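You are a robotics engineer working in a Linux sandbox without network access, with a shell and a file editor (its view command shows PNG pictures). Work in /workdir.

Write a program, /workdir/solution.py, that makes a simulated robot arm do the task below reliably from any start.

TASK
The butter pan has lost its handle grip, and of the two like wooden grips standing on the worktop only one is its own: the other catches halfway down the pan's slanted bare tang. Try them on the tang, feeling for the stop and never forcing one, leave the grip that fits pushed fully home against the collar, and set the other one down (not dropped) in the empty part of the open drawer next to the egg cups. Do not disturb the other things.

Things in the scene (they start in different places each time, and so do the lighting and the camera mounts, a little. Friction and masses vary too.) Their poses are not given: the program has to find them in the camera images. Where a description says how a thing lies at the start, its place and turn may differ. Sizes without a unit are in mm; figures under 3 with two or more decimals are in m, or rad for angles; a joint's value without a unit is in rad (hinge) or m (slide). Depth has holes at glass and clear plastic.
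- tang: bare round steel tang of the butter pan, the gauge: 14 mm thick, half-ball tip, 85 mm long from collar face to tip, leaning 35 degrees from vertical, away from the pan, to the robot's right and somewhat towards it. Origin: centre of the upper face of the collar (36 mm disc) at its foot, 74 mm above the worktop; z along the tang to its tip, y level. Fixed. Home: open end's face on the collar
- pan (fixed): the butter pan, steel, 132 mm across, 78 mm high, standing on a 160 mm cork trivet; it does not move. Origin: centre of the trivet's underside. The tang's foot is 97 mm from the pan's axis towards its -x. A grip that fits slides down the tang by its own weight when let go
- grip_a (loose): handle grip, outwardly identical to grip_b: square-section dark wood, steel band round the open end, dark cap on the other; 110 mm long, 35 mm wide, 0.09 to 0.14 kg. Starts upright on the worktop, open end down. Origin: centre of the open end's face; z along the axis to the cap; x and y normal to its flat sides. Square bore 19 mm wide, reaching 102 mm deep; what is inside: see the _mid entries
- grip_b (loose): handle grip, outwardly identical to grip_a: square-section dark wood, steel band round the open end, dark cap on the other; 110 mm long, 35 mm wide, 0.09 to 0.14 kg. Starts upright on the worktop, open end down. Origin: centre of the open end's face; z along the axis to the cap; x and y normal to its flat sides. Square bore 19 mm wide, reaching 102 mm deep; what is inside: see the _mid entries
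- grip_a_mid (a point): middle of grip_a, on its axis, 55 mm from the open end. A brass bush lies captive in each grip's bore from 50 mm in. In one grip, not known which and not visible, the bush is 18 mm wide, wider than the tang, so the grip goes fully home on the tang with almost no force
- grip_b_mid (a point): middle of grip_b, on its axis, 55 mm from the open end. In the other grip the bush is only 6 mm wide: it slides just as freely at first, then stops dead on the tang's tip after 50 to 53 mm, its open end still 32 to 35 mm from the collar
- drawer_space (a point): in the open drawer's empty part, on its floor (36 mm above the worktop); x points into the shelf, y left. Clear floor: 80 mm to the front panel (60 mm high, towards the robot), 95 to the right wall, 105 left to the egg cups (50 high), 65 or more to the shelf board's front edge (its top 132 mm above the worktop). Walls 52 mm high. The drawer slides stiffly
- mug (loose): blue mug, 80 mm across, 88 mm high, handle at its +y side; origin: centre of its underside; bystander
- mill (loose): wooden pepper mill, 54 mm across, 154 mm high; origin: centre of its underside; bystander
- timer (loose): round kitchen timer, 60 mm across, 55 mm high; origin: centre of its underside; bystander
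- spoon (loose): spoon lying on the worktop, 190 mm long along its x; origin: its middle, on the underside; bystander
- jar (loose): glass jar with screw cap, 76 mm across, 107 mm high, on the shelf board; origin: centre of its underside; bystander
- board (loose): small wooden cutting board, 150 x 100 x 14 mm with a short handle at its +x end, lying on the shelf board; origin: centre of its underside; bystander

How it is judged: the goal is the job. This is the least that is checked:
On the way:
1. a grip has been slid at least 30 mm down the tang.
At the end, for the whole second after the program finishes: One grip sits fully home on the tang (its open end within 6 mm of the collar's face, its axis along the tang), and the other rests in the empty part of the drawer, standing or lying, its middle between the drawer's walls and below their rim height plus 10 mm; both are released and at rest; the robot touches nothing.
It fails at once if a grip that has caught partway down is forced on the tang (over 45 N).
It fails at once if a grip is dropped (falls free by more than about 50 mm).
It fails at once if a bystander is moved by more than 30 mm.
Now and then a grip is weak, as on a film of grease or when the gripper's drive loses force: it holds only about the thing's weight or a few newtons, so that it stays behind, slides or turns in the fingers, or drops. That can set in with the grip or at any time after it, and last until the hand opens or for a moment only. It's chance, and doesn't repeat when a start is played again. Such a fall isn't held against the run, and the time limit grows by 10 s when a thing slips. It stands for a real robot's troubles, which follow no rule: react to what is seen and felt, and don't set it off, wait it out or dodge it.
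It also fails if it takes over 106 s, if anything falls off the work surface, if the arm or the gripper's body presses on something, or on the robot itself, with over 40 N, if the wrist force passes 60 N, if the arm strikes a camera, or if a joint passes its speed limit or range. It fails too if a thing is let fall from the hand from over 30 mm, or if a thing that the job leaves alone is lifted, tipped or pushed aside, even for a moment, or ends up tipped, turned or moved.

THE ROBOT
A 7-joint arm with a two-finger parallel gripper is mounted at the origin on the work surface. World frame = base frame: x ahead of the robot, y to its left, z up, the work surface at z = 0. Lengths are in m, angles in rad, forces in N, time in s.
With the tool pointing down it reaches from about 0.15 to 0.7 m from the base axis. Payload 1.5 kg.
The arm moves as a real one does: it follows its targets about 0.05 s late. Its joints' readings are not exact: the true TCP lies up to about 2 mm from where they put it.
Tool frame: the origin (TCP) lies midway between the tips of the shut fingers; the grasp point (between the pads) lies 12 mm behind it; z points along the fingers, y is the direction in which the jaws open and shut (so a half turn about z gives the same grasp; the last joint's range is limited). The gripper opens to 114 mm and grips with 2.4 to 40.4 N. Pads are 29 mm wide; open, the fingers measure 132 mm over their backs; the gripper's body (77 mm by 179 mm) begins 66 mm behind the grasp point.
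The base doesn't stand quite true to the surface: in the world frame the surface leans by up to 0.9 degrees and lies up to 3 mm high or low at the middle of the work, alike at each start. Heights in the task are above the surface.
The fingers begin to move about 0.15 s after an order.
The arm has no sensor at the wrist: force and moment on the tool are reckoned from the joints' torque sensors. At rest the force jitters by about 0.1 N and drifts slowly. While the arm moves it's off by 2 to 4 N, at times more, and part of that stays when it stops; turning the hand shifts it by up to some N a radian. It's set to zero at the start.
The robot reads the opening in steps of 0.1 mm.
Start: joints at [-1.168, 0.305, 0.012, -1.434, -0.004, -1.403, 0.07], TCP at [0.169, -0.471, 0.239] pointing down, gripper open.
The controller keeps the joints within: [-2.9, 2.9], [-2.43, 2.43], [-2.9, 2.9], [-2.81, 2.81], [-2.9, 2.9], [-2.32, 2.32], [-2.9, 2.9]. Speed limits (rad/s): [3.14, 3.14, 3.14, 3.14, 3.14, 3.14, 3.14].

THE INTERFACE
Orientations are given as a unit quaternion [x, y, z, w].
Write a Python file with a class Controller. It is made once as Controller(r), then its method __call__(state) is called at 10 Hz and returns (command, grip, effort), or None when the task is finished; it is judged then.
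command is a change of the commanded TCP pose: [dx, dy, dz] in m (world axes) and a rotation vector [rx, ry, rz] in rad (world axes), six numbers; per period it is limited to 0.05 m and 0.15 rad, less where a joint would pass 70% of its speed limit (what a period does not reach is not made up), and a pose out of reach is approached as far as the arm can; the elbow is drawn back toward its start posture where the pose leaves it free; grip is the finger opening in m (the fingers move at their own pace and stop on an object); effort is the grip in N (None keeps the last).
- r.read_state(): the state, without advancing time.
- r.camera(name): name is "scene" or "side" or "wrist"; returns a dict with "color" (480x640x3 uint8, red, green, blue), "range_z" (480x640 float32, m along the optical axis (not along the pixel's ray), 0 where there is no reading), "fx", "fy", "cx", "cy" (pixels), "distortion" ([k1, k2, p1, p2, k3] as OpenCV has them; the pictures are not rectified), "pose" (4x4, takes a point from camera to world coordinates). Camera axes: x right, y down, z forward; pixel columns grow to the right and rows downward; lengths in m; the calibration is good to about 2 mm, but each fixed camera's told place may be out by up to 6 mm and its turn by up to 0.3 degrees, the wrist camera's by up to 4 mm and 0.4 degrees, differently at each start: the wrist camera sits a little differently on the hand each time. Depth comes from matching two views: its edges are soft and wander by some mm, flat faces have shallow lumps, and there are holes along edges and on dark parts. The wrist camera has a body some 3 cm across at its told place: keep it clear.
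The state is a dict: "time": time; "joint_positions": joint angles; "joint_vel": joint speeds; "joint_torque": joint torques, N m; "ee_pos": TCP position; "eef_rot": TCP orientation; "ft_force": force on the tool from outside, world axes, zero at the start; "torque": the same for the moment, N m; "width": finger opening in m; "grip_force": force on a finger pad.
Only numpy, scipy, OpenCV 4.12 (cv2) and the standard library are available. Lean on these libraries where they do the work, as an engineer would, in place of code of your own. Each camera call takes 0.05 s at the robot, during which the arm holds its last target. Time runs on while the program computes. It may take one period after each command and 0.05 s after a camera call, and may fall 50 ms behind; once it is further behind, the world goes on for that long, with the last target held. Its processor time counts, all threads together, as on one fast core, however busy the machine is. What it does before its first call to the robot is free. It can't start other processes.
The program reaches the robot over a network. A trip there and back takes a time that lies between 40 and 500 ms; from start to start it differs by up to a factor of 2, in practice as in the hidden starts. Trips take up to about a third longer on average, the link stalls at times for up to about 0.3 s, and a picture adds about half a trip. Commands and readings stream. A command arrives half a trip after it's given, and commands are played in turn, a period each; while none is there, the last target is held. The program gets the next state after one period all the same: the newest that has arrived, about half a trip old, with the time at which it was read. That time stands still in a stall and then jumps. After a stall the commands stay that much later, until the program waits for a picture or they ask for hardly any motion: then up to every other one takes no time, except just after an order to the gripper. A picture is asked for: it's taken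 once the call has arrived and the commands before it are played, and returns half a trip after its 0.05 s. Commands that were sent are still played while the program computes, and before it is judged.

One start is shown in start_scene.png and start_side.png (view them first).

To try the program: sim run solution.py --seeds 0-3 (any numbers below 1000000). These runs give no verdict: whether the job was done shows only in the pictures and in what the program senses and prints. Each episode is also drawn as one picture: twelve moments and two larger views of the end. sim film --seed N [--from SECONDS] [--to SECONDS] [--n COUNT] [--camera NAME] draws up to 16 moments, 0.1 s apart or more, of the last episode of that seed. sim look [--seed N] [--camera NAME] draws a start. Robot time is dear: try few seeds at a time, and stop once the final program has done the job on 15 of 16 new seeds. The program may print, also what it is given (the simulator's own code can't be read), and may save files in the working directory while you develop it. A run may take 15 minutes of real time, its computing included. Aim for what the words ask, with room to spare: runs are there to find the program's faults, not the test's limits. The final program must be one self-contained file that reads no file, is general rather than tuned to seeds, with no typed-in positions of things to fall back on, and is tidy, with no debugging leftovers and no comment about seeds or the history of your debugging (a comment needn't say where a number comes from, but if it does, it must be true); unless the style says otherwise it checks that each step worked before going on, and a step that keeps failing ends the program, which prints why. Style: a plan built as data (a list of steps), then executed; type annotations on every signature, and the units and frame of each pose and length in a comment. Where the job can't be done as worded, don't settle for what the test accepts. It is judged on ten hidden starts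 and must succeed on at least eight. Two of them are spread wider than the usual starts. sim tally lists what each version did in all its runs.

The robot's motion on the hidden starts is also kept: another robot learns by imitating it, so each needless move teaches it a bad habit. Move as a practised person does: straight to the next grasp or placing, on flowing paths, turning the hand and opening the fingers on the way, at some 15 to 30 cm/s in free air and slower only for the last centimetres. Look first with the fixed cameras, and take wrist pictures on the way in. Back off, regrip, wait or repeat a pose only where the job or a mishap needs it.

View /workdir/start_scene.png

View /workdir/start_side.png

```bash
cd /workdir; ls -la; sim --help; nproc; python3 -V; python3 -c "import matplotlib; print('mpl')"
```

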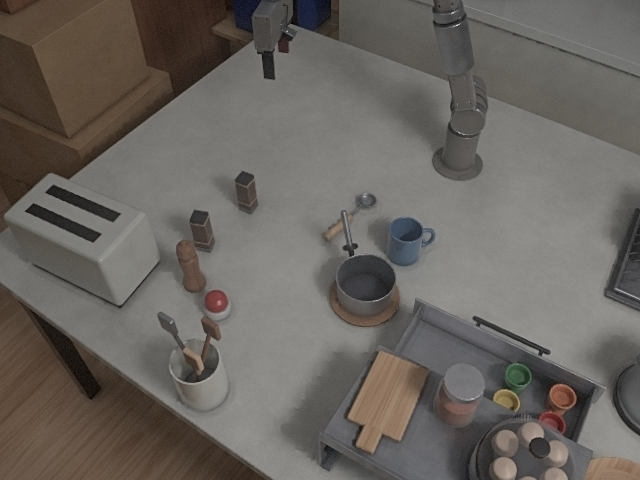

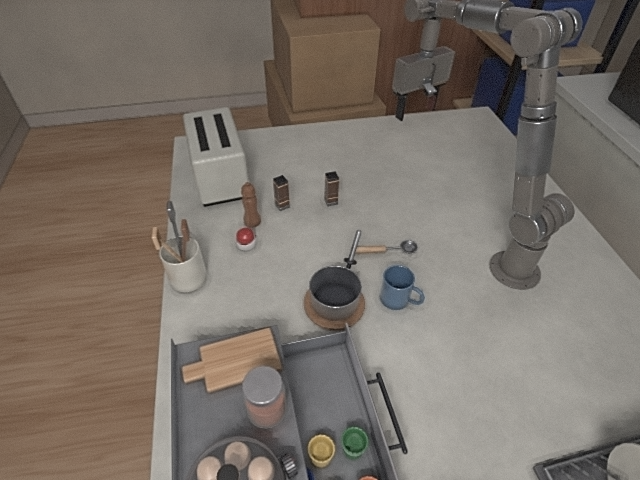

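```text
total 824
drwxr-xr-x  3 agent agent   4096 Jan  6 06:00 .
drwxr-xr-x 23 root  root    4096 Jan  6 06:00 ..
drwxr-xr-x  2 agent agent   4096 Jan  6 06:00 pics
-rw-r--r--  1 agent agent 392951 Jan  1  1970 start_scene.png
-rw-r--r--  1 agent agent 438054 Jan  1  1970 start_side.png
usage: sim [-h] {run,look,film,tally} ...

positional arguments:
  {run,look,film,tally}

options:
  -h, --help            show this help message and exit
4
Python 3.13.15
Traceback (most recent call last):
  File "<string>", line 1, in <module>
    import matplotlib; print('mpl')
    ^^^^^^^^^^^^^^^^^
ModuleNotFoundError: No module named 'matplotlib'
```

```bash
cd /workdir; for c in run look film tally; do sim $c --help; done; ls pics; python3 -c "import numpy, scipy, cv2; print(numpy.__version__, scipy.__version__, cv2.__version__)"; sim tally
```

```text
usage: sim run [-h] [--seeds SEEDS] [--film] program

positional arguments:
  program

options:
  -h, --help     show this help message and exit
  --seeds SEEDS
  --film
usage: sim look [-h] [--seed SEED] [--camera CAMERA]

options:
  -h, --help       show this help message and exit
  --seed SEED
  --camera CAMERA
usage: sim film [-h] [--seed SEED] [--from START] [--to STOP] [--n N]
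                [--camera CAMERA]

options:
  -h, --help       show this help message and exit
  --seed SEED
  --from START
  --to STOP
  --n N
  --camera CAMERA
usage: sim tally [-h] [program]

positional arguments:
  program

options:
  -h, --help  show this help message and exit
2.3.5 1.16.1 4.12.0
no runs yet
```

```bash
cd /workdir; mkdir -p dev data; cat > dev/cap.py <<'E'
import pickle, time, os, numpy as np
class Controller:
    def __init__(s, r):
        s.r=r
    def __call__(s, st):
        d={'state':st}
        for n in ('scene','side','wrist'):
            d[n]=s.r.camera(n); print(n, s.r.read_state()['time'])
        fn='/workdir/data/cap_%d.pkl'%time.time_ns()
        pickle.dump(d,open(fn,'wb')); print(fn); print(st)
        return None
E
time sim run dev/cap.py --seeds 0-7; ls data pics
```

```text
seed 0: ran (2.44 s)
  peaks (forces smoothed over 0.04 s; joint_speed as a share of its limit): {'wrist_N': 0.23, 'joint_speed': 0.01}
  printed:
    scene 0.25
    side 0.6083
    wrist 1.05
    /workdir/data/cap_1799215285297019726.pkl
    {'time': 0.0, 'joint_positions': array([-1.16607029e+00,  3.04916101e-01,  1.45021316e-02, -1.43872894e+00,
            1.06673162e-03, -1.40063797e+00,  6.81091805e-02]), 'joint_vel': array([-0.00612726, -0.00099158, -0.00849225, -0.0003799 , -0.00719331,
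            0.00141387,  0.00359531]), 'joint_torque': array([ -0.12535481, -19.87634696,  -0.6307375 ,   8.30517143,
            -0.40923415,  -0.18138512,   0.02487135]), 'ee_pos': array([ 0.17211886, -0.46823521,  0.23648281]), 'eef_rot': array([ 8.19494626e-01, -5.73078952e-01,  2.54537019e-04, -3.00125938e-03]), 'ft_force': array([0., 0., 0.]), 'torque': array([-0.00402182, -0.00260146, -0.00604945]), 'grip_force': 0.0, 'width': 0.11424}
seed 1: ran (2.32 s)
  peaks (forces smoothed over 0.04 s; joint_speed as a share of its limit): {'wrist_N': 0.23, 'joint_speed': 0.01}
  printed:
    scene 0.25
    side 0.55
    wrist 0.8667
    /workdir/data/cap_1799215284931242236.pkl
    {'time': 0.0, 'joint_positions': array([-1.16606729e+00,  3.04918843e-01,  1.44979595e-02, -1.43873192e+00,
            1.06757674e-03, -1.40063006e+00,  6.81032672e-02]), 'joint_vel': array([-0.00595008, -0.0005416 , -0.00618056,  0.00066831, -0.00704122,
            0.00049415,  0.00394245]), 'joint_torque': array([ -0.12235706, -19.85404089,  -0.62001416,   8.33172431,
            -0.38936419,  -0.17281803,   0.02452209]), 'ee_pos': array([ 0.17211919, -0.46823639,  0.23648043]), 'eef_rot': array([ 8.19495991e-01, -5.73077005e-01,  2.55380716e-04, -3.00053308e-03]), 'ft_force': array([0., 0., 0.]), 'torque': array([ 0.00596966, -0.0136583 ,  0.00404095]), 'grip_force': 0.0, 'width': 0.11424}
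seed 2: ran (2.48 s)
  peaks (forces smoothed over 0.04 s; joint_speed as a share of its limit): {'wrist_N': 0.23, 'joint_speed': 0.01}
  printed:
    scene 0.2917
    side 0.6833
    wrist 1.0583
    /workdir/data/cap_1799215285144798938.pkl
    {'time': 0.0, 'joint_positions': array([-1.16606327e+00,  3.04918945e-01,  1.44998836e-02, -1.43872922e+00,
            1.06432185e-03, -1.40062766e+00,  6.81052610e-02]), 'joint_vel': array([-4.16029448e-03, -5.81635068e-05, -6.76264972e-03, -1.26323435e-03,
           -7.19079180e-03, -1.24090207e-04,  3.56790297e-03]), 'joint_torque': array([-1.25757217e-01, -1.98745153e+01, -6.53352346e-01,  8.30492812e+00,
           -4.03123169e-01, -1.79871240e-01,  7.43806084e-04]), 'ee_pos': array([ 0.17212176, -0.46823757,  0.23648142]), 'eef_rot': array([ 8.19497261e-01, -5.73075200e-01,  2.56835105e-04, -2.99811716e-03]), 'ft_force': array([0., 0., 0.]), 'torque': array([ 0.00150344,  0.00784353, -0.00427188]), 'grip_force': 0.0, 'width': 0.11424}
seed 3: ran (2.29 s)
  peaks (forces smoothed over 0.04 s; joint_speed as a share of its limit): {'wrist_N': 0.23, 'joint_speed': 0.01}
  printed:
    scene 0.2333
    side 0.5333
    wrist 0.9083
    /workdir/data/cap_1799215284986946206.pkl
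    {'time': 0.0, 'joint_positions': array([-1.16606617e+00,  3.04918407e-01,  1.44968955e-02, -1.43872956e+00,
            1.07160323e-03, -1.40063164e+00,  6.81062044e-02]), 'joint_vel': array([-0.00479276,  0.00018097, -0.00772789, -0.00098112, -0.00777782,
           -0.0011628 ,  0.00340989]), 'joint_torque': array([ -0.10311074, -19.86498987,  -0.64170659,   8.28455704,
            -0.40370309,  -0.16692424,   0.02917747]), 'ee_pos': array([ 0.17212054, -0.46823613,  0.23648141]), 'eef_rot': array([ 8.19494981e-01, -5.73078442e-01,  2.56835079e-04, -3.00178081e-03]), 'ft_force': array([0., 0., 0.]), 'torque': array([-0.00397307, -0.00552328, -0.00844606]), 'grip_force': 0.0, 'width': 0.11424}
seed 4: ran (2.69 s)
  peaks (forces smoothed over 0.04 s; joint_speed as a share of its limit): {'wrist_N': 0.23, 'joint_speed': 0.01}
  printed:
    scene 0.3417
    side 0.8583
    wrist 1.2667
    /workdir/data/cap_1799215292354687830.pkl
    {'time': 0.0, 'joint_positions': array([-1.16606659e+00,  3.04918969e-01,  1.44990388e-02, -1.43872716e+00,
            1.06820080e-03, -1.40063184e+00,  6.80997122e-02]), 'joint_vel': array([-5.26593103e-03, -1.02783314e-03, -8.04503407e-03, -9.41371926e-05,
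           -7.31310832e-03, -6.68278317e-04,  3.40675197e-03]), 'joint_torque': array([-1.17752297e-01, -1.98925677e+01, -6.49857954e-01,  8.30901880e+00,
           -4.13850394e-01, -1.50505753e-01, -4.65983646e-03]), 'ee_pos': array([ 0.1721207 , -0.46823722,  0.23648206]), 'eef_rot': array([ 8.19497475e-01, -5.73074882e-01,  2.56849432e-04, -3.00019935e-03]), 'ft_force': array([0., 0., 0.]), 'torque': array([ 0.01568785, -0.01126767,  0.01684695]), 'grip_force': 0.0, 'width': 0.11424}
seed 5: ran (2.5 s)
  peaks (forces smoothed over 0.04 s; joint_speed as a share of its limit): {'wrist_N': 0.23, 'joint_speed': 0.01}
  printed:
    scene 0.4083
    side 0.7667
    wrist 1.1083
    /workdir/data/cap_1799215291100080747.pkl
    {'time': 0.0, 'joint_positions': array([-1.16606594e+00,  3.04915797e-01,  1.44982609e-02, -1.43873412e+00,
            1.06876912e-03, -1.40063560e+00,  6.80988061e-02]), 'joint_vel': array([-0.00550991, -0.00156382, -0.00712032, -0.00039879, -0.00724373,
           -0.00195374,  0.00270425]), 'joint_torque': array([ -0.10844849, -19.8979855 ,  -0.62941409,   8.27428969,
            -0.41787558,  -0.18541092,   0.03397412]), 'ee_pos': array([ 0.17211921, -0.46823348,  0.2364811 ]), 'eef_rot': array([ 8.19497684e-01, -5.73074575e-01,  2.53689262e-04, -3.00226824e-03]), 'ft_force': array([0., 0., 0.]), 'torque': array([-0.0013258 ,  0.00354876,  0.00568869]), 'grip_force': 0.0, 'width': 0.11424}
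seed 6: ran (2.96 s)
  peaks (forces smoothed over 0.04 s; joint_speed as a share of its limit): {'wrist_N': 0.23, 'joint_speed': 0.01}
  printed:
    scene 0.3667
    side 0.9
    wrist 1.5167
    /workdir/data/cap_1799215291949138198.pkl
    {'time': 0.0, 'joint_positions': array([-1.16607055e+00,  3.04915305e-01,  1.44981528e-02, -1.43873084e+00,
            1.06332762e-03, -1.40062818e+00,  6.81039823e-02]), 'joint_vel': array([-4.83573034e-03, -1.12268685e-03, -7.87542882e-03, -4.51394305e-06,
           -7.53120414e-03, -7.42305250e-04,  3.52149773e-03]), 'joint_torque': array([-9.88356670e-02, -1.98551968e+01, -6.29785554e-01,  8.30917293e+00,
           -4.27732061e-01, -1.68437446e-01,  8.94843114e-03]), 'ee_pos': array([ 0.17211691, -0.46823831,  0.23648272]), 'eef_rot': array([ 8.19495121e-01, -5.73078265e-01,  2.57090293e-04, -2.99706709e-03]), 'ft_force': array([0., 0., 0.]), 'torque': array([0.00690177, 0.00251163, 0.00320109]), 'grip_force': 0.0, 'width': 0.11424}
seed 7: ran (3.0 s)
  peaks (forces smoothed over 0.04 s; joint_speed as a share of its limit): {'wrist_N': 0.23, 'joint_speed': 0.01}
  printed:
    scene 0.425
    side 0.9583
    wrist 1.5417
    /workdir/data/cap_1799215293082992383.pkl
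    {'time': 0.0, 'joint_positions': array([-1.16606946e+00,  3.04919071e-01,  1.44975154e-02, -1.43873527e+00,
            1.06822492e-03, -1.40063463e+00,  6.81038251e-02]), 'joint_vel': array([-4.86075801e-03, -3.83413688e-04, -6.49444331e-03, -1.07430711e-03,
           -7.33132018e-03,  4.84617897e-05,  2.95301441e-03]), 'joint_torque': array([ -0.07958497, -19.88998249,  -0.66688399,   8.32981485,
            -0.41549046,  -0.20536642,   0.0265108 ]), 'ee_pos': array([ 0.17211706, -0.46823422,  0.23647908]), 'eef_rot': array([ 8.19495057e-01, -5.73078328e-01,  2.52022928e-04, -3.00285372e-03]), 'ft_force': array([0., 0., 0.]), 'torque': array([-0.00842481,  0.00564197,  0.01528445]), 'grip_force': 0.0, 'width': 0.11424}
8 run
data:
cap_1799215284931242236.pkl
cap_1799215284986946206.pkl
cap_1799215285144798938.pkl
cap_1799215285297019726.pkl
cap_1799215291100080747.pkl
cap_1799215291949138198.pkl
cap_1799215292354687830.pkl
cap_1799215293082992383.pkl

pics:

real	0m16.387s
user	0m0.030s
sys	0m0.008s
```

```bash
cd /workdir/data; mv cap_1799215285297019726.pkl s0.pkl; mv cap_1799215284931242236.pkl s1.pkl; mv cap_1799215285144798938.pkl s2.pkl; mv cap_1799215284986946206.pkl s3.pkl; mv cap_1799215292354687830.pkl s4.pkl; mv cap_1799215291100080747.pkl s5.pkl; mv cap_1799215291949138198.pkl s6.pkl; mv cap_1799215293082992383.pkl s7.pkl
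cd ..; cat > dev/v.py <<'E'
import pickle, numpy as np, cv2
np.set_printoptions(precision=4,suppress=True,linewidth=150)
D=[pickle.load(open(f'data/s{i}.pkl','rb')) for i in range(8)]
for n in ('scene','side','wrist'):
    for d in D[:3]:
        c=d[n]; print(n,c['fx'],c['fy'],c['cx'],c['cy'],c['distortion']); print(c['pose'])
for n in ('scene','side'):
    ims=[d[n]['color'][...,::-1] for d in D]
    cv2.imwrite(f'pics/all_{n}.png',np.vstack([np.hstack(ims[0:3]),np.hstack(ims[3:6]),np.hstack([ims[6],ims[7],D[0]['wrist']['color'][...,::-1]])]))
from scipy.spatial.transform import Rotation as R
for d in D:
    s=d['state']; T=np.eye(4); T[:3,:3]=R.from_quat(s['eef_rot']).as_matrix(); T[:3,3]=s['ee_pos']
    print((np.linalg.inv(T)@d['wrist']['pose'])[:3].ravel())
print(T)
E
python3 dev/v.py
```

View /workdir/pics/all_scene.png

View /workdir/pics/all_side.png

```text
scene 614.4046480400347 614.4046480400347 324.7292413291376 243.71577276555777 [-0.0923  0.      0.      0.      0.    ]
[[-0.5729  0.6443 -0.5067  1.2149]
 [ 0.8195  0.461  -0.3404  0.3784]
 [ 0.0142 -0.6103 -0.7921  1.1708]
 [ 0.      0.      0.      1.    ]]
scene 614.4046480400347 614.4046480400347 324.7292413291376 243.71577276555777 [-0.0923  0.      0.      0.      0.    ]
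[[-0.547   0.6567 -0.5191  1.2178]
 [ 0.837   0.4386 -0.3272  0.3574]
 [ 0.0128 -0.6135 -0.7896  1.1322]
 [ 0.      0.      0.      1.    ]]
scene 614.4046480400347 614.4046480400347 324.7292413291376 243.71577276555777 [-0.0923  0.      0.      0.      0.    ]
[[-0.5649  0.651  -0.507   1.2343]
 [ 0.8251  0.44   -0.3544  0.3847]
 [-0.0076 -0.6185 -0.7858  1.1567]
 [ 0.      0.      0.      1.    ]]
side 434.0774545657664 434.0774545657664 313.7273893276191 239.53606498865298 [-0.0241  0.      0.      0.      0.    ]
[[-0.9877  0.1046 -0.1161  0.6753]
 [ 0.1556  0.729  -0.6666  0.6595]
 [ 0.0149 -0.6765 -0.7363  0.9387]
 [ 0.      0.      0.      1.    ]]
side 434.0774545657664 434.0774545657664 313.7273893276191 239.53606498865298 [-0.0241  0.      0.      0.      0.    ]
[[-0.9814  0.1517 -0.1178  0.6749]
 [ 0.1914  0.7251 -0.6615  0.6737]
 [-0.0149 -0.6718 -0.7406  0.9533]
 [ 0.      0.      0.      1.    ]]
side 434.0774545657664 434.0774545657664 313.7273893276191 239.53606498865298 [-0.0241  0.      0.      0.      0.    ]
[[-0.9901  0.1035 -0.0949  0.6711]
 [ 0.1405  0.7361 -0.6622  0.6774]
 [ 0.0013 -0.6689 -0.7433  0.9751]
 [ 0.      0.      0.      1.    ]]
wrist 337.4394567330491 337.4394567330491 317.77093295665526 235.70089173532008 [-0.0419  0.      0.      0.      0.    ]
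[[-0.9392 -0.3328 -0.0839  0.178 ]
 [-0.3432  0.9074  0.2427 -0.5438]
 [-0.0046  0.2568 -0.9665  0.4002]
 [ 0.      0.      0.      1.    ]]
wrist 337.4394567330491 337.4394567330491 317.77093295665526 235.70089173532008 [-0.0419  0.      0.      0.      0.    ]
[[-0.9392 -0.3328 -0.0839  0.178 ]
 [-0.3432  0.9073  0.2427 -0.5438]
 [-0.0047  0.2568 -0.9665  0.4002]
 [ 0.      0.      0.      1.    ]]
wrist 337.4394567330491 337.4394567330491 317.77093295665526 235.70089173532008 [-0.0419  0.      0.      0.      0.    ]
[[-0.9392 -0.3328 -0.0839  0.178 ]
 [-0.3432  0.9073  0.2427 -0.5438]
 [-0.0046  0.2568 -0.9665  0.4002]
 [ 0.      0.      0.      1.    ]]
[ 0.0001 -0.9672 -0.2539  0.0725  1.     -0.0001  0.0006  0.0195 -0.0006 -0.2539  0.9672 -0.164 ]
[ 0.0001 -0.9672 -0.2539  0.0725  1.     -0.0001  0.0006  0.0195 -0.0006 -0.2539  0.9672 -0.164 ]
[ 0.0001 -0.9672 -0.2539  0.0725  1.     -0.0001  0.0006  0.0195 -0.0006 -0.2539  0.9672 -0.164 ]
[ 0.0001 -0.9672 -0.2539  0.0725  1.     -0.0001  0.0006  0.0196 -0.0006 -0.2539  0.9672 -0.164 ]
[ 0.0001 -0.9672 -0.2539  0.0725  1.     -0.0001  0.0005  0.0195 -0.0005 -0.2539  0.9672 -0.164 ]
[ 0.0001 -0.9672 -0.2539  0.0725  1.     -0.      0.0005  0.0195 -0.0005 -0.2539  0.9672 -0.164 ]
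[ 0.0001 -0.9672 -0.2539  0.0725  1.     -0.      0.0005  0.0195 -0.0005 -0.2539  0.9672 -0.164 ]
[ 0.0001 -0.9672 -0.2539  0.0725  1.     -0.      0.0005  0.0195 -0.0005 -0.2539  0.9672 -0.164 ]
[[ 0.3432 -0.9393  0.0039  0.1721]
 [-0.9393 -0.3431  0.0046 -0.4682]
 [-0.003  -0.0052 -1.      0.2365]
 [ 0.      0.      0.      1.    ]]
```

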